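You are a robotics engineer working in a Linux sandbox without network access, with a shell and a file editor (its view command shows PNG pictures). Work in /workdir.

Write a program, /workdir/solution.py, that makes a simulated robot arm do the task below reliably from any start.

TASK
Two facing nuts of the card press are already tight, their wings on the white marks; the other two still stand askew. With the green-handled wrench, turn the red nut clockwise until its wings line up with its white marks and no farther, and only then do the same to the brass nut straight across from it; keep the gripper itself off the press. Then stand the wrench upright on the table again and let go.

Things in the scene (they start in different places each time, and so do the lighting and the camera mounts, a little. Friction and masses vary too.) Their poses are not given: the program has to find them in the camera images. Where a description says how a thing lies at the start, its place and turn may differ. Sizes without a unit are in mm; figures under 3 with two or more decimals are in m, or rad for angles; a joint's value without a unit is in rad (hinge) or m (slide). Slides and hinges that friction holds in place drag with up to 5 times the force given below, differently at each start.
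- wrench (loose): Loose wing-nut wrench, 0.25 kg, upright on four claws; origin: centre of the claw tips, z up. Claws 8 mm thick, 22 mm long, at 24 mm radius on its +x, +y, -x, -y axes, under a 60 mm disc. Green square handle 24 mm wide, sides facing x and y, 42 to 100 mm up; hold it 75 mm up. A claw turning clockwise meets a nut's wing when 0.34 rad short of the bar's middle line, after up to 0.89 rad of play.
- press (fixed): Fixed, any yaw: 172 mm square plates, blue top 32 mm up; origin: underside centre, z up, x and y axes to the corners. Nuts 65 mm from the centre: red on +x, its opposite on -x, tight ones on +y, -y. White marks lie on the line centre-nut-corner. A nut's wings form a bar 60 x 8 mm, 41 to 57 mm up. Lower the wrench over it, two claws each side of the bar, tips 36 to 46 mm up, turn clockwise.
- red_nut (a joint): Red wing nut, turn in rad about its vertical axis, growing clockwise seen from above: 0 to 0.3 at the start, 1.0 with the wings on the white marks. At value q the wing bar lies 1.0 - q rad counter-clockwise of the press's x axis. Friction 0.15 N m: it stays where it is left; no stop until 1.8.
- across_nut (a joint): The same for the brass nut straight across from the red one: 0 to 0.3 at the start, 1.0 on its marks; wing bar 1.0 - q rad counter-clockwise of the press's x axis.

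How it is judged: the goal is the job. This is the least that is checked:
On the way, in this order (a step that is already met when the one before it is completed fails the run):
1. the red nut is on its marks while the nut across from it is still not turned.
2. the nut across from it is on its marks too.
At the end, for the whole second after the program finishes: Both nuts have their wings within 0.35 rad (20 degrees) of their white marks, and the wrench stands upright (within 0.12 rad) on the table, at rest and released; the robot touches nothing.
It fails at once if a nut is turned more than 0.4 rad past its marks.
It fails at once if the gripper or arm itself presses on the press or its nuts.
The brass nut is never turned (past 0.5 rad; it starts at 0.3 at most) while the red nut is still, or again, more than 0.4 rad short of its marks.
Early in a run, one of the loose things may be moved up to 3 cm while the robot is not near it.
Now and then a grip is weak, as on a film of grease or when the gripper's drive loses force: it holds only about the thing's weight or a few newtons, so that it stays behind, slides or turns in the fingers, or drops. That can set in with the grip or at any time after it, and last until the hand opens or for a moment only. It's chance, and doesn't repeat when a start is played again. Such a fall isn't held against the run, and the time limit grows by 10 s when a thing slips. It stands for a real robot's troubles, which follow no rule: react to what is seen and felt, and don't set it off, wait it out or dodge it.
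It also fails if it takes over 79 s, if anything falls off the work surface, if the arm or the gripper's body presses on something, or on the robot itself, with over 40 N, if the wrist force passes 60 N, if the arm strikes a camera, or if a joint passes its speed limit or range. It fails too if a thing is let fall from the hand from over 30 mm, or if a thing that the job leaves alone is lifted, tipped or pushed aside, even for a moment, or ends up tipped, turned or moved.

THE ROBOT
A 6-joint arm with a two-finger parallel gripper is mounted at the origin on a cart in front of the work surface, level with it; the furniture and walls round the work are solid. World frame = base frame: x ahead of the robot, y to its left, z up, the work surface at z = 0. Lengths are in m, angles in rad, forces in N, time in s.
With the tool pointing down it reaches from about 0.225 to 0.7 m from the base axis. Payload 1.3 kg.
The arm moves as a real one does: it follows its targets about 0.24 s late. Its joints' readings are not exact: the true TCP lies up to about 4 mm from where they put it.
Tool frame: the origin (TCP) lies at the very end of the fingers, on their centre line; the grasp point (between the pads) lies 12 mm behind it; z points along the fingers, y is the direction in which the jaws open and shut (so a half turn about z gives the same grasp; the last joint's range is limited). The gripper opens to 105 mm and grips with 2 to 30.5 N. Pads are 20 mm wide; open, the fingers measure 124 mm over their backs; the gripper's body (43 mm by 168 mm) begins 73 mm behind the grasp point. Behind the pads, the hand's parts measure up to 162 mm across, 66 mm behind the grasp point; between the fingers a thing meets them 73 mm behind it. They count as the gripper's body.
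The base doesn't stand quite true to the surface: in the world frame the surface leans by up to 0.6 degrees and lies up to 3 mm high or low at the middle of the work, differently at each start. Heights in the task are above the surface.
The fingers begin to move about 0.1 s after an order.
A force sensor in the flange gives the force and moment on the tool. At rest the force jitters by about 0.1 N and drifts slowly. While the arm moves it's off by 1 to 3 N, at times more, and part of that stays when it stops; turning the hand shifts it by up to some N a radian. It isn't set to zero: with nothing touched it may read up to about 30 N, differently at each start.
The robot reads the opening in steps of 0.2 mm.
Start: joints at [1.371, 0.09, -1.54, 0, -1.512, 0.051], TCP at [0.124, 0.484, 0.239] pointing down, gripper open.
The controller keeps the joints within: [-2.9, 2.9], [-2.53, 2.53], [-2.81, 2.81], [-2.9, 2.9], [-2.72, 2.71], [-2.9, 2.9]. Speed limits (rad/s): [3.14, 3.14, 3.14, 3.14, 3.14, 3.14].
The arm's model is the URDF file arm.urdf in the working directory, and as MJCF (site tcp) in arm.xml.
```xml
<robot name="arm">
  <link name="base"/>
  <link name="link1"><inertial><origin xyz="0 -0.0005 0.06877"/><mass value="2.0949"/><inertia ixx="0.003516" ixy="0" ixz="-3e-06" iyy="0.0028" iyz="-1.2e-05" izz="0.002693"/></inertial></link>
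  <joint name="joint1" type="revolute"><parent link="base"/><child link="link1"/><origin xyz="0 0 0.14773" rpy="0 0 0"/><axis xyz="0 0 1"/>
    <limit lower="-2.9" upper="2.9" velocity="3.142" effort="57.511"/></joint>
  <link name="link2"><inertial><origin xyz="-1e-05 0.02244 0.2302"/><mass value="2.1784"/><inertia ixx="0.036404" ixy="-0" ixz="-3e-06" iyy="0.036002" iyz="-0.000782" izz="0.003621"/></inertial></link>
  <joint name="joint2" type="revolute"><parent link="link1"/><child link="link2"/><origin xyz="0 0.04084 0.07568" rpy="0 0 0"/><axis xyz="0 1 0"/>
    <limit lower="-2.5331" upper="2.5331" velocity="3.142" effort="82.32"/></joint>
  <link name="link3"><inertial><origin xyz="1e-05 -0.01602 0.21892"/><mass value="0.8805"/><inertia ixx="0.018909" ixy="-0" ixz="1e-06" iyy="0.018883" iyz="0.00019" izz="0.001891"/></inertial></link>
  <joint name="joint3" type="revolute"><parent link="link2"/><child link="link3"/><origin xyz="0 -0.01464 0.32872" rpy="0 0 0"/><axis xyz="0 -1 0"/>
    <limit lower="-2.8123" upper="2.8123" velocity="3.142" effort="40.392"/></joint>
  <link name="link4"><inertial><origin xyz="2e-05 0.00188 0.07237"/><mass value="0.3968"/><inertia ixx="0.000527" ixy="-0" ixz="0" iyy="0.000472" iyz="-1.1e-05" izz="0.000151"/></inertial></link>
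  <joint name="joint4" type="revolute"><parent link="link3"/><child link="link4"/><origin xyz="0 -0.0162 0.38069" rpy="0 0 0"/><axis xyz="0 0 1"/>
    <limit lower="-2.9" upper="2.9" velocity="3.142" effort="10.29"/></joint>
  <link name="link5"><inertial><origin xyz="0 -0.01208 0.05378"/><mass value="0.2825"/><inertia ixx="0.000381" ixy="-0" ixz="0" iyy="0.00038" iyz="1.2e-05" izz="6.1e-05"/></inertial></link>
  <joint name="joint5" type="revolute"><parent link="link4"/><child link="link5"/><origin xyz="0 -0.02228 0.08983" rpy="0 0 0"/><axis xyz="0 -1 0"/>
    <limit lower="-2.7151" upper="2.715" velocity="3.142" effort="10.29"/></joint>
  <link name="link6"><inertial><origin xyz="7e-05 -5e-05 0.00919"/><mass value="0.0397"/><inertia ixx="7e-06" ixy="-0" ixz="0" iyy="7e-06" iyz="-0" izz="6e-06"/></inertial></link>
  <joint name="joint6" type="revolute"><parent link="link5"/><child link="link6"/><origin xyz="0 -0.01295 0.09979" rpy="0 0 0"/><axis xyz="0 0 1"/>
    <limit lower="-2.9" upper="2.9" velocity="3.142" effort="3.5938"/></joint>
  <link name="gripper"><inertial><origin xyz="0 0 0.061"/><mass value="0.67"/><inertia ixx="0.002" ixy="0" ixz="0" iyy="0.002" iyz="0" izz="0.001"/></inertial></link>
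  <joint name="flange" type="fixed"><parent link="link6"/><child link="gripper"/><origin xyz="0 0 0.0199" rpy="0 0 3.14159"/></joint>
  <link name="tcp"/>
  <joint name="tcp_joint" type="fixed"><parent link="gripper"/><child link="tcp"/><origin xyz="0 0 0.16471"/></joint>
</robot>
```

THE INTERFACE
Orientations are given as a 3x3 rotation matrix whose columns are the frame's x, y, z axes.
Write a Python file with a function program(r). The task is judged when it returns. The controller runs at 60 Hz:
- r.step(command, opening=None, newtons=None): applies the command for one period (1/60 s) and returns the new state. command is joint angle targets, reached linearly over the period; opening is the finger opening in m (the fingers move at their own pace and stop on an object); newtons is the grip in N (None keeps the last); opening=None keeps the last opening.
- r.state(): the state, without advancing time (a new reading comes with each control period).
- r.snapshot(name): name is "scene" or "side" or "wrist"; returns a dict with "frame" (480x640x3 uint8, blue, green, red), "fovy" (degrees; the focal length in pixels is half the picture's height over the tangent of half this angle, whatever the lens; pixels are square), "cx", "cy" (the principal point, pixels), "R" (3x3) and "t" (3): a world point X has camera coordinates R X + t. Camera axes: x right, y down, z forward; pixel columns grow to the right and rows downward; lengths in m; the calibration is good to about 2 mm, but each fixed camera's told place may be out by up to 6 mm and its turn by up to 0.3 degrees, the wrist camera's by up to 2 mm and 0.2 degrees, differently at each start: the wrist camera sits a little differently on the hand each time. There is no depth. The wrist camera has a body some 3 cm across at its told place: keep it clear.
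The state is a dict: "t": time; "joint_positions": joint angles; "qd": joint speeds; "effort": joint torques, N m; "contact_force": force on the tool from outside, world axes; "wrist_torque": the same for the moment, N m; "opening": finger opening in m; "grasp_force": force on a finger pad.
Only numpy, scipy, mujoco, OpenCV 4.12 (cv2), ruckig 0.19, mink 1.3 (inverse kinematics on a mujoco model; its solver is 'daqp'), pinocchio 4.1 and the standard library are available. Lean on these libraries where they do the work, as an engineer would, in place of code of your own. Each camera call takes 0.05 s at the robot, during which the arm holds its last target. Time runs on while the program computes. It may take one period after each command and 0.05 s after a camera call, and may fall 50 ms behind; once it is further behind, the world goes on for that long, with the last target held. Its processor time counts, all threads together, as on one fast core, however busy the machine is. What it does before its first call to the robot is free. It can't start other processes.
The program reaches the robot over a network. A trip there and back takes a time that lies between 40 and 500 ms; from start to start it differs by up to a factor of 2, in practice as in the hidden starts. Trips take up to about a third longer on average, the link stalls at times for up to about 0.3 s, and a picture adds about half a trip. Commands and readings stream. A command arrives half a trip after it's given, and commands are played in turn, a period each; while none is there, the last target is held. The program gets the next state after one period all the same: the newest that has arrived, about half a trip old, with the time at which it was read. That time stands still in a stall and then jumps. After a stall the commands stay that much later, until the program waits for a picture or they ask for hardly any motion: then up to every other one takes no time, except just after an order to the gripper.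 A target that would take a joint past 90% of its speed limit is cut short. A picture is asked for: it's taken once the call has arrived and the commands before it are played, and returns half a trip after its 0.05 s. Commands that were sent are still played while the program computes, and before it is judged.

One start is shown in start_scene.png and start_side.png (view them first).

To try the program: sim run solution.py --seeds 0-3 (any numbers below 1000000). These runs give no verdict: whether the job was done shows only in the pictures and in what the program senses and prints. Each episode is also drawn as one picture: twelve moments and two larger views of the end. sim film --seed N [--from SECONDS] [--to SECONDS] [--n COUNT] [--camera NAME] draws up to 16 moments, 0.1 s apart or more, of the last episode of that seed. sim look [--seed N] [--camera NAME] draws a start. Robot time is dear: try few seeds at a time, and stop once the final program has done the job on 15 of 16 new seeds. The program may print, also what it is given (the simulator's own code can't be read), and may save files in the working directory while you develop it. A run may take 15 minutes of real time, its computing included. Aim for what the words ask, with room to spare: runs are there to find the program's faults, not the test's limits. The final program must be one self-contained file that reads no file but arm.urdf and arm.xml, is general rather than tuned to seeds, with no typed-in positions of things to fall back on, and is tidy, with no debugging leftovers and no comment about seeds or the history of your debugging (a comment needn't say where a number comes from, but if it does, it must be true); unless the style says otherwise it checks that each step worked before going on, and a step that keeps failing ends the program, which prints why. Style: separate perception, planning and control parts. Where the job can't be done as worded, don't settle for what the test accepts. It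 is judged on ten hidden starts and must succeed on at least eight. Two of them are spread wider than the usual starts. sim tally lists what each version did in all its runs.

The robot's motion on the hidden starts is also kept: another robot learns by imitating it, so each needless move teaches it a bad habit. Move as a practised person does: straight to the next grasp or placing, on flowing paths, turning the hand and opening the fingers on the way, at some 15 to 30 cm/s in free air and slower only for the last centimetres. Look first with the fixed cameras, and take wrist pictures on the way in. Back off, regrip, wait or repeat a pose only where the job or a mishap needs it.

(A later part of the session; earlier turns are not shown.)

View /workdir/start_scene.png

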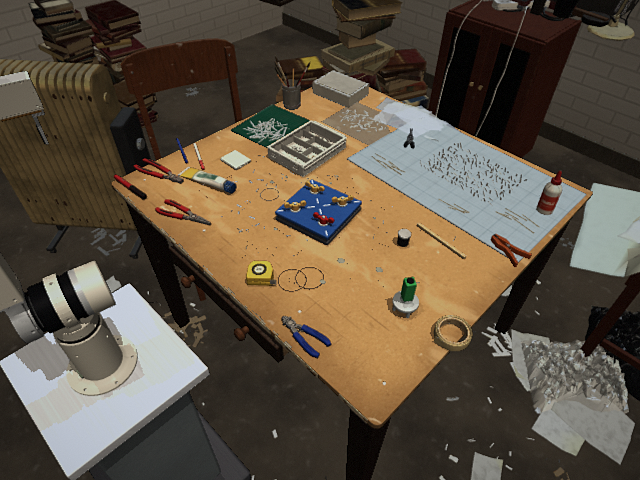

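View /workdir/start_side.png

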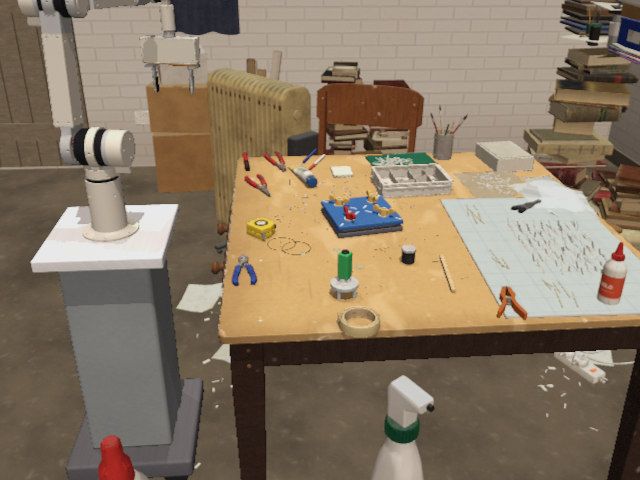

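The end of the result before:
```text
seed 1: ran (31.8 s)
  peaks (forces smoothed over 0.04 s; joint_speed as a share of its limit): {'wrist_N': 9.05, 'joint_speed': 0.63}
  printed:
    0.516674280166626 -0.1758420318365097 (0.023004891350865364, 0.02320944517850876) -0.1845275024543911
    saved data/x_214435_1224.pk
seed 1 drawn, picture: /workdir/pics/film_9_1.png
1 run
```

```bash
cd /workdir; cat > v5.py <<'E'
import pickle,cv2,numpy as np,mujoco,glob
np.set_printoptions(precision=2,suppress=True,linewidth=160)
log,pics=pickle.load(open(glob.glob('data/x_*')[0],'rb'))
ims=[p[1]['frame'] for p in pics[6:]]
ims[-2:]=[cv2.resize(ims[-2][80:320,200:520],None,fx=2,fy=2)]
cv2.imwrite('pics/a.png',np.vstack([np.hstack(ims[0:3]),np.hstack(ims[3:6]),np.hstack(ims[6:9])]))
cv2.imwrite('pics/b.png',cv2.resize(ims[6],None,fx=2.5,fy=2.5,interpolation=cv2.INTER_CUBIC))
m=mujoco.MjModel.from_xml_path('arm.xml');d=mujoco.MjData(m)
print([p[3] for p in pics])
for i in list(range(pics[8][3],pics[10][3],4))+list(range(len(log)-200,len(log),4)):
    q,o,s=log[i];d.qpos[:]=s['joint_positions'];mujoco.mj_kinematics(m,d);print(i,round(s['t'],2),d.site_xpos[0]*1000,s['contact_force'],s['wrist_torque'],round(s['opening'],4),round(s['grasp_force'],1))
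E
python v5.py
```

View /workdir/pics/a.png

View /workdir/pics/b.png

```text
[0, 0, 220, 335, 450, 565, 705, 768, 863, 935, 1022, 1151, 1264, 1340, 1340, 1340]
863 15.8 [ 516.71 -175.86   63.07] [ -6.73 -13.66  -6.62] [-0.03  0.12 -0.26] 0.0699 0.0
867 15.87 [ 516.7  -175.86   63.05] [ -6.9  -13.91  -6.51] [-0.03  0.12 -0.26] 0.0699 0.0
871 15.93 [ 516.69 -175.85   63.03] [ -7.11 -13.62  -6.4 ] [-0.02  0.13 -0.26] 0.0699 0.0
875 16.0 [ 516.69 -175.85   63.02] [ -7.04 -13.8   -6.6 ] [-0.02  0.13 -0.26] 0.065 0.0
879 16.07 [ 516.68 -175.85   63.02] [ -7.12 -13.56  -6.46] [-0.03  0.13 -0.26] 0.0526 0.0
883 16.13 [ 516.68 -175.85   63.01] [ -7.19 -13.46  -6.44] [-0.03  0.13 -0.25] 0.0379 0.0
887 16.2 [ 516.75 -175.87   63.07] [ -7.01 -11.07  -7.53] [ 0.66  0.05 -0.31] 0.0238 31.1
891 16.27 [ 516.81 -175.69   63.04] [ -7.11 -13.5   -5.61] [ 0.07  0.15 -0.25] 0.0238 30.5
895 16.33 [ 516.81 -175.69   63.04] [ -6.83 -13.44  -5.57] [ 0.05  0.15 -0.26] 0.0238 30.5
899 16.4 [ 516.81 -175.69   63.04] [ -6.71 -13.75  -5.76] [ 0.04  0.14 -0.26] 0.0238 30.5
903 16.47 [ 516.81 -175.69   63.04] [ -6.85 -13.48  -5.51] [ 0.04  0.16 -0.26] 0.0238 30.5
907 16.53 [ 516.81 -175.69   63.04] [ -6.85 -13.28  -5.76] [ 0.05  0.16 -0.26] 0.0238 30.5
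911 16.6 [ 516.81 -175.69   63.04] [ -6.94 -13.53  -5.81] [ 0.05  0.15 -0.26] 0.0238 30.5
915 16.67 [ 516.81 -175.69   63.04] [ -6.9  -13.55  -5.85] [ 0.03  0.15 -0.26] 0.0238 30.5
919 16.73 [ 516.81 -175.69   63.04] [ -6.83 -13.71  -5.49] [ 0.05  0.16 -0.25] 0.0238 30.5
923 16.8 [ 516.8  -175.69   63.03] [ -7.05 -13.56  -5.81] [ 0.04  0.15 -0.26] 0.0238 30.5
927 16.87 [ 516.81 -175.69   63.04] [ -6.74 -13.72  -5.6 ] [ 0.05  0.16 -0.25] 0.0238 30.5
931 16.93 [ 516.81 -175.69   63.04] [ -6.82 -13.5   -5.88] [ 0.05  0.15 -0.26] 0.0238 30.5
935 17.16 [ 516.81 -175.69   63.04] [ -6.88 -13.59  -5.48] [ 0.05  0.15 -0.26] 0.0238 30.5
939 17.23 [ 516.81 -175.68   63.04] [ -7.2  -13.57  -5.8 ] [ 0.04  0.15 -0.26] 0.0238 30.5
943 17.29 [ 516.81 -175.69   63.04] [ -6.89 -13.68  -5.87] [ 0.04  0.15 -0.27] 0.0238 30.5
947 17.36 [ 516.81 -175.69   63.04] [ -6.76 -13.56  -5.31] [ 0.04  0.15 -0.26] 0.0238 30.5
951 17.43 [ 516.8  -175.69   63.03] [ -6.86 -13.58  -5.92] [ 0.04  0.14 -0.26] 0.0238 30.5
955 17.49 [ 516.12 -175.49   63.03] [ -6.06 -13.91  -6.25] [-0.01  0.   -0.26] 0.0238 30.5
959 17.56 [ 514.33 -174.97   63.2 ] [ -6.13 -13.58  -8.7 ] [-0.06  0.03 -0.25] 0.0238 30.5
963 17.62 [ 512.03 -174.3    65.72] [ -7.42 -13.31 -10.22] [-0.02  0.17 -0.25] 0.0238 30.5
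967 17.69 [ 512.25 -174.37   73.62] [ -6.76 -12.71 -10.36] [-0.02  0.15 -0.26] 0.0238 30.5
971 17.76 [ 513.88 -174.84   85.5 ] [ -6.94 -13.45  -9.31] [-0.03  0.12 -0.25] 0.0238 30.5
975 17.82 [ 515.24 -175.23   98.31] [ -6.45 -13.19  -9.42] [-0.03  0.12 -0.25] 0.0238 30.5
979 17.88 [ 515.78 -175.39  108.89] [ -6.03 -13.35  -8.45] [-0.03  0.12 -0.26] 0.0238 30.5
983 17.96 [ 516.13 -175.49  121.11] [ -6.71 -13.24  -9.73] [-0.03  0.14 -0.26] 0.0238 30.5
987 18.02 [ 516.37 -175.56  130.21] [ -6.58 -13.32  -9.14] [-0.02  0.13 -0.25] 0.0238 30.5
991 18.09 [ 516.62 -175.63  137.28] [ -6.07 -14.13  -8.71] [-0.02  0.13 -0.24] 0.0238 30.5
995 18.16 [ 516.7  -175.65  142.06] [ -6.83 -13.81  -8.89] [-0.02  0.13 -0.26] 0.0238 30.5
999 18.23 [ 516.61 -175.63  144.96] [ -7.11 -13.85  -8.85] [-0.02  0.14 -0.26] 0.0238 30.5
1003 18.28 [ 516.5  -175.59  146.5 ] [ -6.68 -13.5   -8.74] [-0.03  0.14 -0.24] 0.0238 30.5
1007 18.36 [ 516.42 -175.57  147.71] [ -6.93 -13.48  -9.33] [-0.02  0.14 -0.25] 0.0238 30.5
1011 18.43 [ 516.42 -175.57  148.41] [ -7.12 -13.51  -9.08] [-0.02  0.14 -0.25] 0.0238 30.5
1015 18.49 [ 516.46 -175.58  148.89] [ -7.2  -13.48  -9.16] [-0.03  0.13 -0.25] 0.0238 30.5
1019 18.56 [ 516.51 -175.59  149.23] [ -7.14 -13.96  -9.68] [-0.02  0.14 -0.26] 0.0238 30.5
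1476 27.11 [ 518.1  -175.77  129.37] [ -7.18 -14.15  -7.94] [-0.02  0.13 -0.25] 0.0238 30.5
1480 27.18 [ 518.1  -175.93  123.66] [ -6.74 -13.32  -7.91] [-0.03  0.11 -0.25] 0.0238 30.5
1484 27.24 [ 517.87 -175.97  115.66] [ -6.91 -12.95  -7.59] [-0.03  0.12 -0.25] 0.0238 30.5
1488 27.31 [ 517.39 -175.92  106.3 ] [ -6.86 -13.94  -8.2 ] [-0.03  0.13 -0.25] 0.0238 30.5
1492 27.38 [ 516.85 -175.83   97.06] [ -7.13 -13.41  -8.6 ] [-0.03  0.13 -0.25] 0.0238 30.5
1496 27.44 [ 516.41 -175.75   89.28] [ -7.26 -13.26  -8.89] [-0.03  0.13 -0.25] 0.0238 30.5
1500 27.51 [ 516.23 -175.73   83.69] [ -6.6  -13.73  -8.39] [-0.03  0.13 -0.25] 0.0238 30.5
1504 27.57 [ 516.3  -175.77   80.53] [ -7.18 -13.54  -8.76] [-0.02  0.13 -0.25] 0.0238 30.5
1508 27.64 [ 516.6  -175.86   77.99] [ -6.48 -13.5   -8.99] [-0.04  0.12 -0.25] 0.0238 30.5
1512 27.71 [ 516.83 -175.93   76.32] [ -6.6  -13.49  -8.31] [-0.02  0.12 -0.25] 0.0238 30.5
1516 27.77 [ 516.92 -175.96   74.77] [ -7.06 -13.54  -8.23] [-0.03  0.11 -0.25] 0.0238 30.5
1520 27.84 [ 516.91 -175.96   73.24] [ -6.86 -13.39  -8.42] [-0.03  0.13 -0.25] 0.0238 30.5
1524 27.91 [ 516.87 -175.95   71.74] [ -6.94 -13.46  -8.68] [-0.03  0.12 -0.25] 0.0238 30.5
1528 27.98 [ 516.82 -175.94   70.27] [ -7.   -13.53  -8.41] [-0.03  0.13 -0.25] 0.0238 30.5
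1532 28.04 [ 516.78 -175.93   68.84] [ -6.61 -13.52  -8.47] [-0.03  0.12 -0.25] 0.0238 30.5
1536 28.11 [ 516.75 -175.92   67.44] [ -6.59 -13.58  -8.24] [-0.04  0.12 -0.26] 0.0238 30.5
1540 28.18 [ 516.73 -175.91   66.06] [ -6.62 -13.75  -8.52] [-0.03  0.12 -0.26] 0.0238 30.5
1544 28.24 [ 516.72 -175.91   64.7 ] [ -6.7  -13.67  -8.45] [-0.03  0.12 -0.25] 0.0238 30.5
1548 28.31 [ 516.7  -175.9    63.34] [ -6.89 -13.47  -8.41] [-0.03  0.12 -0.25] 0.0238 30.5
1552 28.35 [ 516.97 -176.     63.02] [ -6.79 -13.56  -3.78] [ 0.06  0.29 -0.25] 0.0238 30.5
1556 28.44 [ 517.62 -176.2    62.99] [ -7.84 -13.45  -0.94] [ 0.19  0.5  -0.25] 0.0238 30.5
1560 28.51 [ 518.01 -176.31   62.98] [ -8.26 -13.33   1.15] [ 0.22  0.59 -0.25] 0.0238 30.5
1564 28.57 [ 518.23 -176.38   62.98] [ -8.48 -13.22   1.54] [ 0.23  0.65 -0.25] 0.0238 30.5
1568 28.64 [ 518.38 -176.42   62.98] [ -8.43 -13.37   1.71] [ 0.26  0.67 -0.25] 0.0238 30.5
1572 28.71 [ 518.47 -176.45   62.98] [ -8.78 -12.92   1.72] [ 0.25  0.7  -0.24] 0.0238 30.5
1576 28.77 [ 518.52 -176.47   62.98] [ -8.97 -13.33   1.92] [ 0.28  0.71 -0.25] 0.0238 30.5
1580 28.84 [ 518.56 -176.48   62.98] [ -8.86 -13.03   2.34] [ 0.27  0.72 -0.25] 0.0238 30.5
1584 28.91 [ 518.57 -176.48   62.98] [ -8.96 -13.13   2.29] [ 0.27  0.73 -0.25] 0.0238 30.5
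1588 28.98 [ 518.67 -176.52   62.91] [ -7.14 -14.51  -3.67] [-0.13  0.16 -0.25] 0.0241 0.2
1592 29.04 [ 517.99 -176.29   60.91] [ -6.52 -13.46  -6.54] [-0.02  0.12 -0.25] 0.033 0.0
1596 29.11 [ 517.08 -176.04   59.39] [ -6.6  -13.44  -6.85] [-0.02  0.14 -0.25] 0.0466 0.0
1600 29.18 [ 516.76 -175.94   58.82] [ -7.02 -13.47  -6.23] [-0.03  0.13 -0.24] 0.0613 0.0
1604 29.24 [ 516.73 -175.93   58.73] [ -6.46 -13.13  -6.61] [-0.03  0.12 -0.25] 0.068 0.0
1608 29.31 [ 516.73 -175.93   58.72] [ -6.62 -13.67  -6.18] [-0.03  0.12 -0.24] 0.0694 0.0
1612 29.38 [ 516.73 -175.93   58.72] [ -6.72 -13.2   -6.3 ] [-0.02  0.13 -0.25] 0.0699 0.0
1616 29.44 [ 516.73 -175.93   58.72] [ -6.59 -13.46  -6.54] [-0.02  0.13 -0.25] 0.0699 0.0
1620 29.51 [ 516.73 -175.93   58.72] [ -6.48 -13.43  -6.31] [-0.04  0.12 -0.25] 0.0699 0.0
1624 29.57 [ 516.74 -175.89   58.71] [ -6.5  -13.48  -6.09] [-0.03  0.13 -0.24] 0.0699 0.0
1628 29.64 [ 516.74 -175.88   58.72] [ -6.7  -13.39  -6.55] [-0.03  0.13 -0.25] 0.0699 0.0
1632 29.71 [ 516.74 -175.89   58.71] [ -6.44 -13.5   -6.27] [-0.03  0.12 -0.25] 0.0699 0.0
1636 29.77 [ 516.74 -175.88   58.71] [ -6.94 -13.38  -6.41] [-0.03  0.12 -0.25] 0.0699 0.0
1640 29.84 [ 516.75 -175.89   58.72] [ -6.73 -13.8   -6.45] [-0.03  0.13 -0.24] 0.0699 0.0
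1644 29.91 [ 516.25 -175.74   58.71] [ -6.29 -13.69  -6.46] [-0.03  0.12 -0.25] 0.0699 0.0
1648 29.98 [ 514.97 -175.37   58.73] [ -6.5  -13.44  -6.55] [-0.03  0.12 -0.25] 0.0699 0.0
1652 30.04 [ 513.04 -174.78   60.11] [ -6.37 -13.56  -7.4 ] [-0.02  0.15 -0.26] 0.0699 0.0
1656 30.11 [ 512.85 -174.71   66.36] [ -7.15 -13.58  -7.43] [-0.03  0.15 -0.25] 0.0699 0.0
1660 30.18 [ 514.02 -175.05   76.69] [ -7.35 -13.08  -7.57] [-0.03  0.13 -0.24] 0.0699 0.0
1664 30.24 [ 515.35 -175.44   88.9 ] [ -6.82 -13.13  -6.86] [-0.02  0.13 -0.25] 0.0699 0.0
1668 30.31 [ 516.08 -175.65  100.91] [ -6.69 -13.65  -6.97] [-0.02  0.14 -0.26] 0.0699 0.0
1672 30.38 [ 516.45 -175.75  111.97] [ -6.17 -13.47  -6.56] [-0.02  0.13 -0.26] 0.0699 0.0
```

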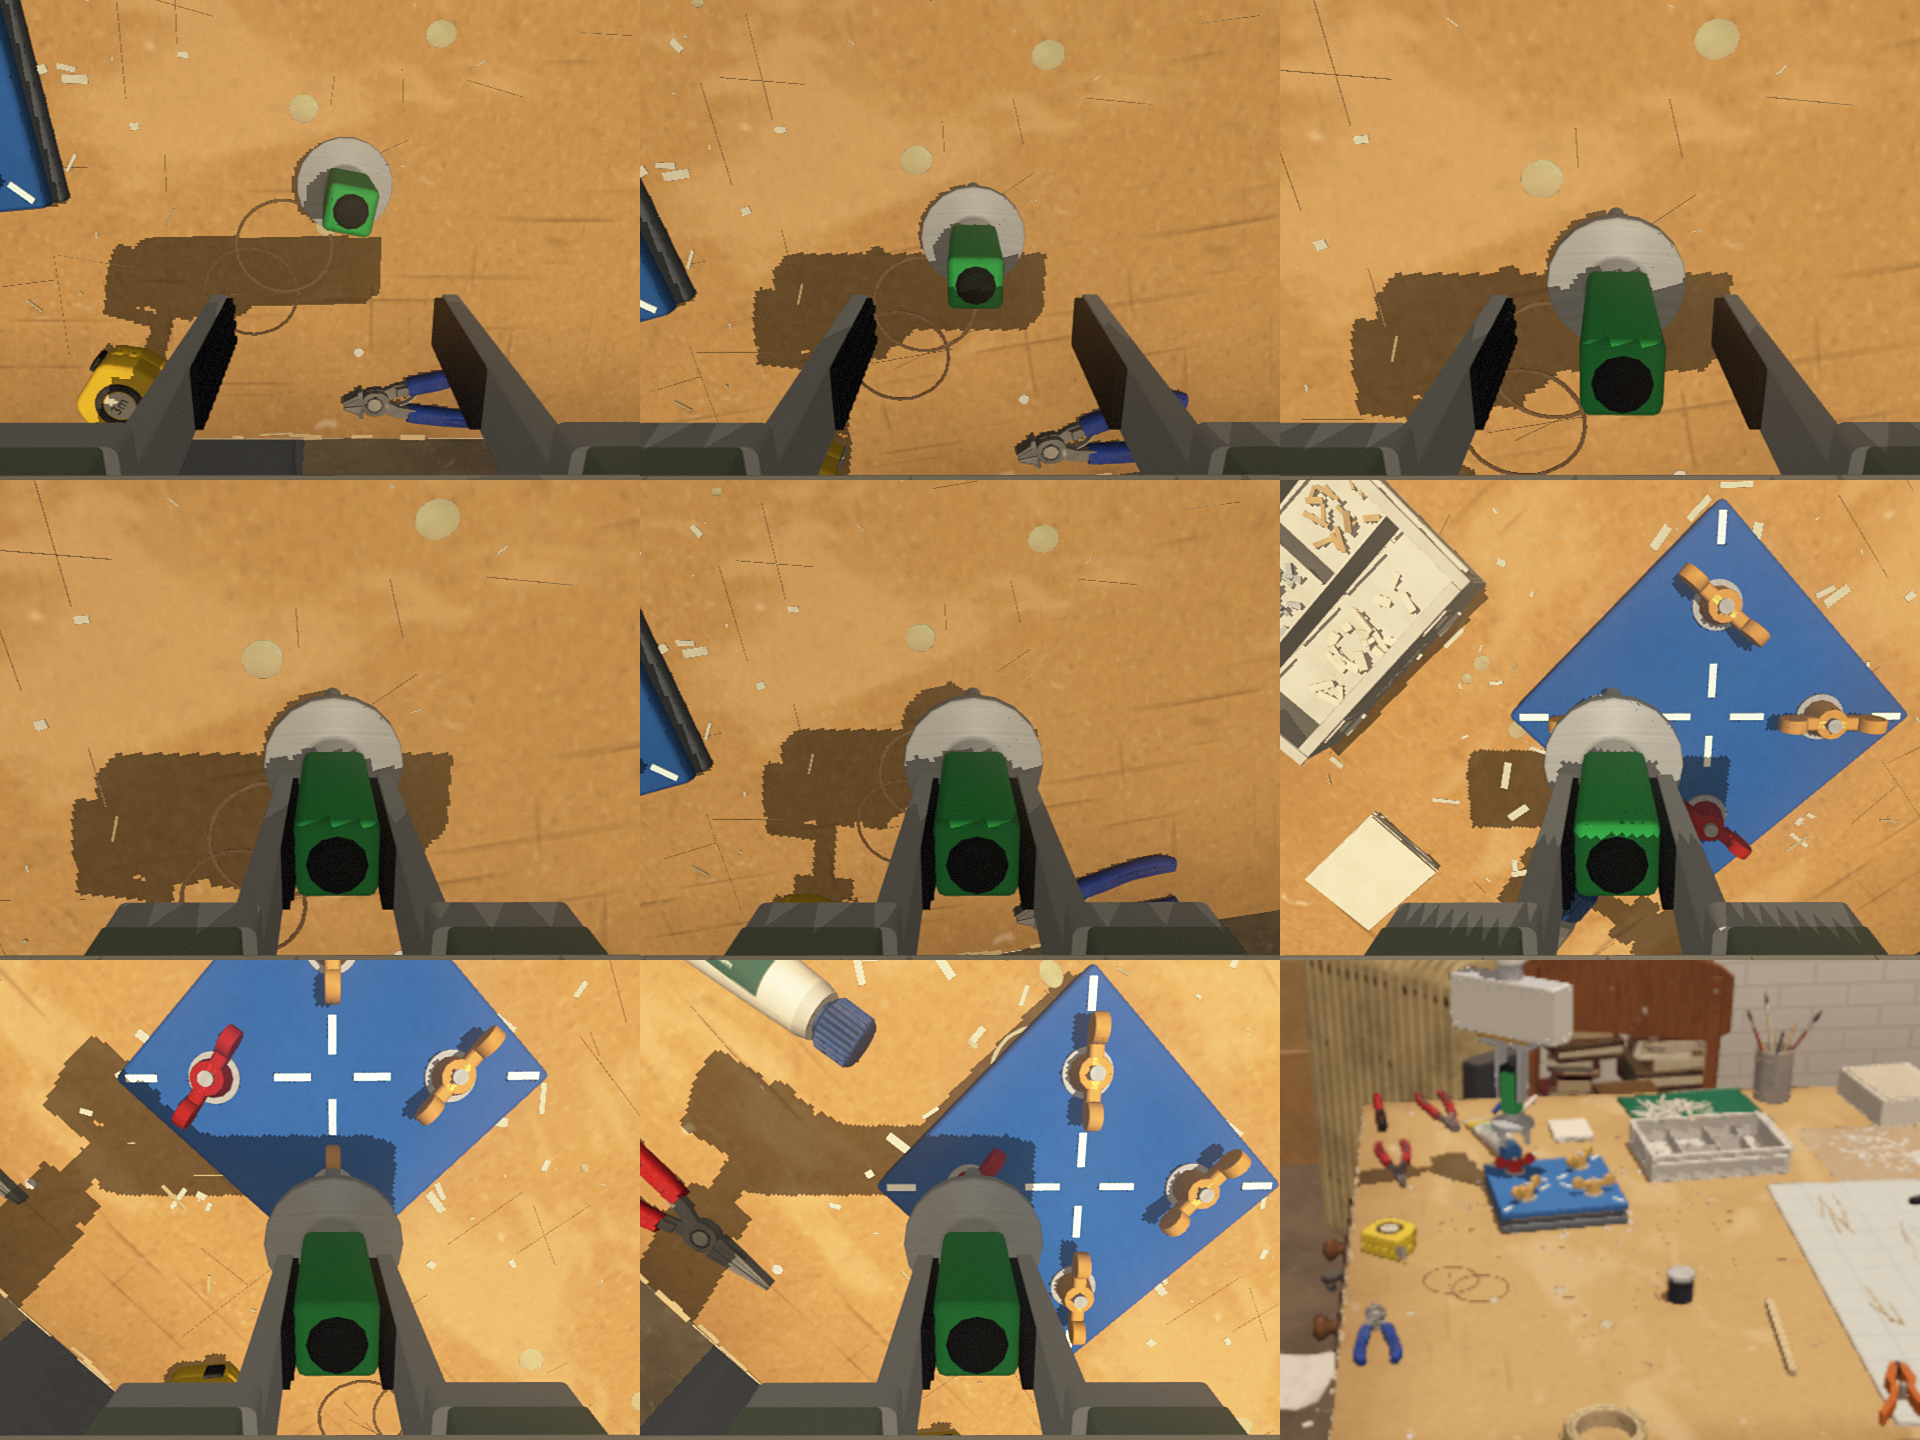

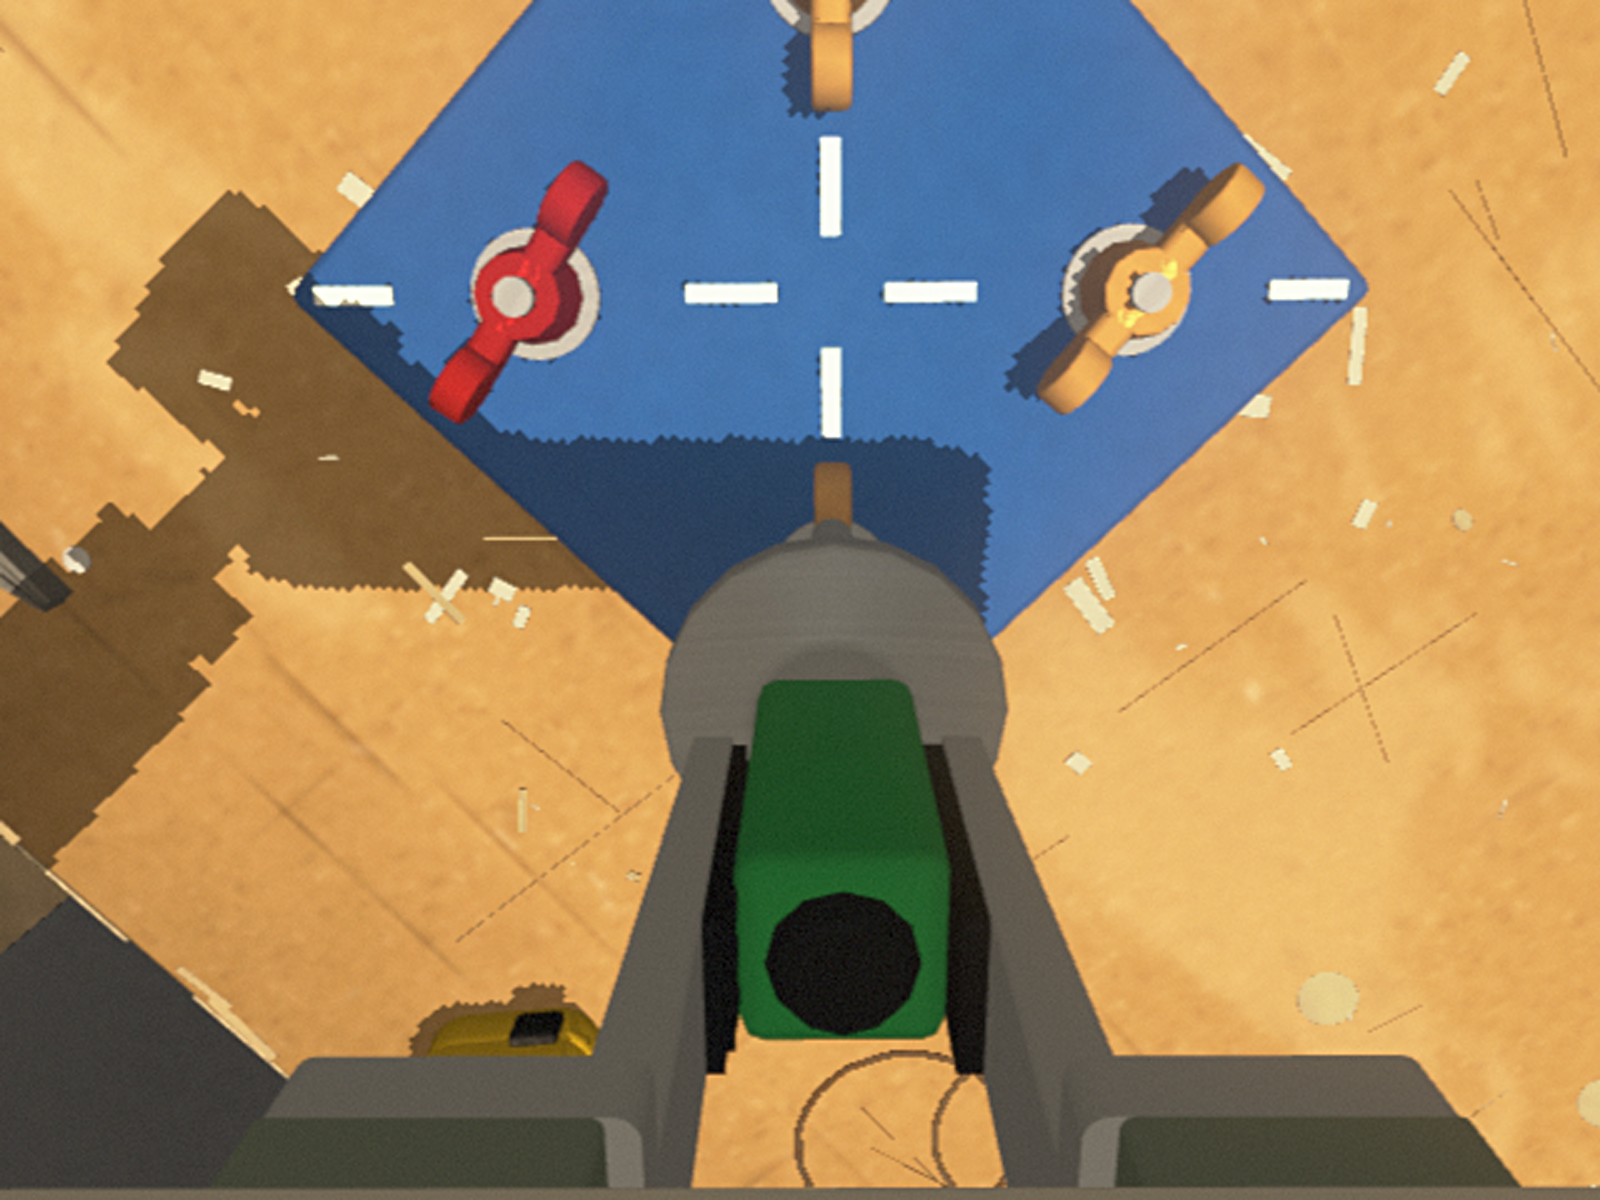

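```bash
cd /workdir; cat > src/b_fit.py <<'E'
# ====================================================================== perception
# Colour measures take BGR triples and are ratios, so that shadows hardly change them.

def blueness(c):
    return (c[..., 0] - c[..., 2]) / (c.sum(-1) + 15)


def greenness(c):
    return (c[..., 1] - np.maximum(c[..., 0], c[..., 2])) / (c.sum(-1) + 15) * 1.5


def redness(c):
    return (c[..., 2] - 2 * c[..., 1] + c[..., 0]) / (c.sum(-1) + 15)


def greyness(c):
    return 0.5 * c.min(-1) / (c.max(-1) + 5)


def darkness(c):
    return -0.4 * np.log(c.sum(-1) + 30)


def opposite(measure):
    return lambda c: -measure(c)


class View:
    """One picture with its pinhole camera."""

    def __init__(self, shot):
        self.image = shot["frame"].astype(np.float32)
        self.height, self.width = self.image.shape[:2]
        self.focal = self.height / 2 / np.tan(np.radians(shot["fovy"]) / 2)
        self.centre = np.array([shot["cx"], shot["cy"]])
        self.pose = np.eye(4)
        self.pose[:3, :3], self.pose[:3, 3] = shot["R"].T, -shot["R"].T @ shot["t"]

    def project(self, points):
        local = (points - self.pose[:3, 3]) @ self.pose[:3, :3]
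        return self.centre + self.focal * local[..., :2] / np.maximum(local[..., 2:], 0.01)

    def on_plane(self, pixels, z):
        """Where the rays of the pixels meet the level plane at height z."""
        flat = (np.asarray(pixels, float) - self.centre) / self.focal
        rays = np.concatenate([flat, np.ones_like(flat[..., :1])], -1) @ self.pose[:3, :3].T
        return self.pose[:3, 3] + rays * (z - self.pose[2, 3]) / rays[..., 2:]

    def colours(self, pixels):
        """Interpolated colours of a 2-D array of pixels."""
        return cv2.remap(self.image, pixels.astype(np.float32), None, cv2.INTER_LINEAR,
                         borderMode=cv2.BORDER_REPLICATE)

    def cover(self, solids, margin=2):
        """Mask of the pixels hidden by convex solids, each given by its corner points."""
        mask = np.zeros((self.height, self.width), np.uint8)
        for solid in solids:
            hull = cv2.convexHull(np.round(self.project(solid)).astype(np.int32))
            cv2.fillConvexPoly(mask, hull, 1)
            cv2.polylines(mask, [hull], True, 1, 2 * margin + 1)
        mask[[0, -1], :] = mask[:, [0, -1]] = 1
        return mask

    def shows(self, pixels, cover):
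        index = np.clip(np.round(pixels), 0, [self.width - 1, self.height - 1]).astype(int)
        return cover[index[..., 1], index[..., 0]] == 0

    def blobs(self, measure, threshold, least):
        """Pixel lists of the connected patches where the measure passes the threshold."""
        mask = (measure(self.image) > threshold).astype(np.uint8)
        count, labels, stats, _ = cv2.connectedComponentsWithStats(mask)
        return [np.argwhere(labels[y:y + h, x:x + w] == i)[:, ::-1] + (x, y)
                for i, (x, y, w, h, area) in enumerate(stats) if i and area >= least]


# A convex piece of a thing, the colour measure that drops across its outline, and the pieces
# of the same thing that may hide that outline.
Part = namedtuple("Part", "points measure hidden_by")
Fit = namedtuple("Fit", "pose matched share")   # outline points matched: number, share of those in view


def outline(view, pose, points, spacing):
    """Points along a convex piece's silhouette (own frame), their pixels and outward normals."""
    pixels = view.project(apply(pose, points))
    ring = cv2.convexHull(pixels.astype(np.float32), returnPoints=False).ravel()
    ring = np.r_[ring, ring[0]]
    sides = np.diff(pixels[ring], axis=0)
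    lengths = np.linalg.norm(sides, axis=1) + 1e-9
    ends = np.cumsum(lengths)
    along = np.arange(spacing / 2, ends[-1], spacing)
    side = np.searchsorted(ends, along)
    back = ((ends[side] - along) / lengths[side])[:, None]
    samples = points[ring[side + 1]] * (1 - back) + points[ring[side]] * back
    normals = (sides / lengths[:, None])[side] @ [[0, -1], [1, 0]]
    return samples, view.project(apply(pose, samples)), normals


def nearest_edges(view, pixels, normals, measure, reach):
    """Search along each normal for the colour step at which the measure drops."""
    offsets = np.arange(-reach - 2, reach + 2.1, 0.5)
    colours = view.colours(pixels[:, None] + offsets[:, None] * normals[:, None])
    level = measure(colours)
    drop = level[:, :-8] - level[:, 8:]
    step = np.linalg.norm(colours[:, 3:-5] - colours[:, 5:-3], axis=-1)
    strength = np.clip(drop, 0, 0.25) ** 2 * step
    rows, best = np.arange(len(pixels)), strength.argmax(1)
    near = np.abs(np.arange(strength.shape[1]) - best[:, None]) <= 2
    weights = near * strength ** 2 + 1e-12
    shift = weights @ offsets[4:-4] / weights.sum(1)
    return pixels + shift[:, None] * normals, drop[rows, best] > 0.05


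def nudged(pose, change):
    """The pose shifted and turned in its own frame."""
    step = np.eye(4)
    step[:3, :3], step[:3, 3] = cv2.Rodrigues(change[3:])[0], change[:3]
    return pose @ step


def fit_outline(view, parts, guess, spread, reaches, hidden_by=(), spacing=6.0):
    """Lay a thing's outlines on the picture's edges.

    `spread` is how far each of the six pose coordinates may be from the guess, and `reaches`
    the search distance in pixels of each round.
    """
    spread, scaled = np.array(spread, float), np.zeros(6)
    for reach in reaches:
        pose, found, in_view, covers = nudged(guess, scaled * spread), [], 0, {}
        for part in parts:
            if id(part.hidden_by) not in covers:
                covers[id(part.hidden_by)] = view.cover(
                    [*hidden_by, *(apply(pose, solid) for solid in part.hidden_by)])
            samples, pixels, normals = outline(view, pose, part.points, spacing)
            shown = view.shows(pixels, covers[id(part.hidden_by)])
            if shown.any():
                edges, good = nearest_edges(view, pixels[shown], normals[shown], part.measure, reach)
                found.append(np.c_[samples[shown], edges, normals[shown]][good])
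                in_view += shown.sum()
        if sum(map(len, found)) < 6:
            return Fit(guess, 0, 0.0)
        samples, edges, normals = np.split(np.vstack(found), [3, 5], axis=1)
        scale = max(0.6, reach / 5)

        def misses(scaled):
            pixels = view.project(apply(nudged(guess, scaled * spread), samples))
            return ((pixels - edges) * normals).sum(1)

        def residuals(scaled):
            miss = misses(scaled) / scale
            return np.r_[np.sign(miss) * np.sqrt(np.log1p(miss ** 2)), scaled]

        scaled = least_squares(residuals, scaled, method="trf", max_nfev=8, xtol=1e-3, ftol=1e-3).x
    matched = int((np.abs(misses(scaled)) < 1.0).sum())
    return Fit(nudged(guess, scaled * spread), matched, matched / in_view)


E
cat > cal.py <<'E'
import pickle,glob,time
exec(open('src/a_head.py').read()+open('src/b_fit.py').read())
np.set_printoptions(precision=4,suppress=True,linewidth=160)
log,pics=pickle.load(open(glob.glob('data/x_*')[0],'rb'))
m=mujoco.MjModel.from_xml_path('arm.xml');d=mujoco.MjData(m)
def hand(q):
    d.qpos[:]=q;mujoco.mj_kinematics(m,d);T=np.eye(4);T[:3,:3]=d.site_xmat[0].reshape(3,3);T[:3,3]=d.site_xpos[0];return T@np.diag([1,-1,-1,1.])
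M=np.linalg.inv(hand(pics[2][2]['joint_positions']))@View(pics[2][1]).pose;print(M)
def fingers(H,o):
    S=[]
    for s in(1,-1):
        S.append(apply(H,np.r_[box((-.011,.011),(s*o/2,s*(o/2+.011)),(0,)),box((-.016,.016),(s*o/2,s*(o/2+.019)),(.054,))]))
        S.append(apply(H,box((-.021,.021),(s*o/2,s*(o/2+.05)),(.056,.08))))
    S.append(apply(H,box((-.022,.022),(-.084,.084),(.078,.1))))
    return S
def press_parts(half=.086,low=.022,r=.002):
    nuts=[cylinder(.031,(.04,.057),(.065*np.cos(a),.065*np.sin(a)),12) for a in np.arange(4)*QUARTER]
    P=[Part(apply(frame(yaw=np.pi/4),rounded_bar(half,low,.032,r)),blueness,nuts)]
    for k in range(4):
        for x in((.0117,.0327),(.0972,.1155)):P.append(Part(apply(frame(yaw=k*QUARTER),box(x,(-.0025,.0025),(.032,))),opposite(blueness),nuts))
    return P
def draw(v,parts,T,hid,im=None,S=2):
    if im is None: im=cv2.resize(v.image.astype(np.uint8),None,fx=S,fy=S,interpolation=cv2.INTER_CUBIC)
    for p in parts:
        s,px,n=outline(v,T,p.points,4);ok=v.shows(px,v.cover([*hid,*[apply(T,h) for h in p.hidden_by]]))
        for u in px[ok]: cv2.circle(im,tuple(np.round((u+.5)*S-.5).astype(int)),1,(255,0,255),-1)
    return im
def show(T): return np.r_[T[:3,3]*1000,Rotation.from_matrix(T[:3,:3]).as_euler('xyz')]
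if __name__=='__main__':
  for kw in [{},dict(half=.0855),dict(low=.026),dict(low=.018),dict(r=.001),dict(r=.003)]:
    print(kw)
    for k in (2,3,4,5,11,12,13):
        v=View(pics[k][1]);H=v.pose@np.linalg.inv(M);o=pics[k][2]['opening'];hid=fingers(H,o)
        if k>10: hid+=[apply(H,cylinder(.031,(-.041,-.031))),apply(H,box((-.012,.012),(-.012,.012),(-.03,.04)))]
        t=time.time();f=fit_outline(v,press_parts(**kw),frame([.578,.102,0],.875+QUARTER),[.01,.01,.005,.01,.01,.05],(16,6,2.5),hid)
        print(k,show(f.pose),f[1:],round(time.time()-t,3),show(np.linalg.inv(H)@f.pose)[:3] if not kw else '')
E
python cal.py
```

```text
[[ 0.0004 -0.9622 -0.2723  0.0721]
 [-1.     -0.0007  0.001   0.0042]
 [-0.0012  0.2723 -0.9622  0.1455]
 [ 0.      0.      0.      1.    ]]
{}
2 [579.2698 104.8768   0.8211  -0.0034  -0.0039   2.4483] (197, np.float64(0.9205607476635514)) 0.032 [   3.3349   -1.201  -129.1767]
3 [579.6065 106.5441   0.8864  -0.0085  -0.0074   2.4486] (207, np.float64(0.9452054794520548)) 0.022 [   3.9367    3.5496 -129.1127]
4 [581.1871 107.1049   0.987   -0.0042   0.0018   2.4483] (218, np.float64(0.990909090909091)) 0.022 [   0.2727    6.4713 -129.0106]
5 [582.5018 106.1325   0.9235  -0.0029  -0.0007   2.4486] (207, np.float64(0.9672897196261683)) 0.021 [  -4.2204    4.9567 -129.0746]
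11 [582.1233 107.6779   1.6703  -0.0139  -0.0087   2.4475] (137, np.float64(0.7653631284916201)) 0.023 [  -1.2738  -56.7751 -141.9854]
12 [579.483  105.9127   1.1965  -0.004   -0.0036   2.4487] (169, np.float64(0.976878612716763)) 0.02 [  68.2396    1.415  -141.2638]
13 [578.836  106.8864   2.0369   0.0027  -0.0146   2.4463] (140, np.float64(0.7526881720430108)) 0.022 [   5.45    -61.6807 -140.9472]
{'half': 0.0855}
2 [579.2723 105.3074   2.2315  -0.0046  -0.0035   2.4483] (193, np.float64(0.9146919431279621)) 0.02 
3 [579.9597 106.7386   2.3117  -0.0085  -0.007    2.4486] (201, np.float64(0.9095022624434389)) 0.021 
4 [581.5504 106.8948   2.4044  -0.0041   0.0017   2.4483] (213, np.float64(0.9726027397260274)) 0.023 
5 [582.5225 105.6687   2.2891  -0.0029  -0.0005   2.4486] (199, np.float64(0.9386792452830188)) 0.022 
11 [582.6833 107.672    3.1239  -0.015   -0.0097   2.4476] (134, np.float64(0.7657142857142857)) 0.022 
12 [579.4891 105.9417   2.7026  -0.0043  -0.0034   2.4487] (157, np.float64(0.9457831325301205)) 0.02 
13 [578.72   107.5057   3.6295   0.0047  -0.019    2.4462] (141, np.float64(0.7663043478260869)) 0.021 
{'low': 0.026}
2 [579.2698 104.8768   0.8211  -0.0034  -0.0039   2.4483] (197, np.float64(0.9205607476635514)) 0.019 
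3 [579.6065 106.5441   0.8864  -0.0085  -0.0074   2.4486] (207, np.float64(0.9452054794520548)) 0.02 
4 [581.1871 107.1049   0.987   -0.0042   0.0018   2.4483] (218, np.float64(0.990909090909091)) 0.022 
5 [582.5018 106.1325   0.9235  -0.0029  -0.0007   2.4486] (207, np.float64(0.9672897196261683)) 0.022 
11 [582.2345 107.765    1.879   -0.0143  -0.0101   2.4474] (136, np.float64(0.7555555555555555)) 0.023 
12 [579.483  105.9127   1.1965  -0.004   -0.0036   2.4487] (169, np.float64(0.976878612716763)) 0.02 
13 [578.8145 106.9165   2.1022   0.0032  -0.0139   2.4461] (134, np.float64(0.7127659574468085)) 0.021 
{'low': 0.018}
2 [579.2698 104.8768   0.8211  -0.0034  -0.0039   2.4483] (197, np.float64(0.9205607476635514)) 0.019 
3 [579.6065 106.5441   0.8864  -0.0085  -0.0074   2.4486] (207, np.float64(0.9452054794520548)) 0.02 
4 [581.1871 107.1049   0.987   -0.0042   0.0018   2.4483] (218, np.float64(0.990909090909091)) 0.022 
5 [582.5018 106.1325   0.9235  -0.0029  -0.0007   2.4486] (207, np.float64(0.9672897196261683)) 0.021 
11 [581.9611 107.5713   1.3577  -0.0126  -0.007    2.4478] (142, np.float64(0.7802197802197802)) 0.022 
12 [579.483  105.9127   1.1965  -0.004   -0.0036   2.4487] (169, np.float64(0.976878612716763)) 0.02 
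13 [578.9226 106.7597   1.806    0.0015  -0.0141   2.4467] (153, np.float64(0.8225806451612904)) 0.022 
{'r': 0.001}
2 [579.2705 104.8053  -0.0389  -0.0045  -0.0034   2.4483] (187, np.float64(0.85)) 0.02 
3 [579.5795 106.5402   0.1219  -0.0107  -0.0079   2.4484] (190, np.float64(0.8597285067873304)) 0.022 
4 [581.1908 107.1167   0.3389  -0.0034   0.006    2.4485] (212, np.float64(0.9592760180995475)) 0.022 
5 [582.5254 106.2206   0.1175  -0.0033  -0.0011   2.4485] (184, np.float64(0.8518518518518519)) 0.022 
11 [582.0898 107.7954   1.0177  -0.013   -0.0054   2.4479] (143, np.float64(0.7647058823529411)) 0.022 
12 [579.4848 105.9219   0.2294  -0.0045  -0.0037   2.4486] (176, np.float64(0.9832402234636871)) 0.019 
13 [578.6997 106.8761   1.5384   0.0002  -0.018    2.4456] (140, np.float64(0.7486631016042781)) 0.021 
{'r': 0.003}
2 [579.257  104.9557   1.7008  -0.0033  -0.0048   2.4484] (207, np.float64(0.9764150943396226)) 0.019 
3 [579.6348 106.5639   1.7309  -0.0063  -0.0058   2.4486] (213, np.float64(0.9770642201834863)) 0.02 
4 [581.2043 107.1097   1.7154  -0.0047  -0.002    2.4484] (214, np.float64(0.9727272727272728)) 0.021 
5 [582.4867 106.0661   1.6895  -0.0037  -0.0008   2.4486] (204, np.float64(0.966824644549763)) 0.021 
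11 [582.1154 107.5143   2.113   -0.0107  -0.0095   2.4477] (141, np.float64(0.8011363636363636)) 0.022 
12 [579.4792 105.9083   2.2177  -0.0045  -0.003    2.4485] (157, np.float64(0.9515151515151515)) 0.019 
13 [578.976  106.9343   2.6105   0.0033  -0.0121   2.4466] (158, np.float64(0.8540540540540541)) 0.021
```

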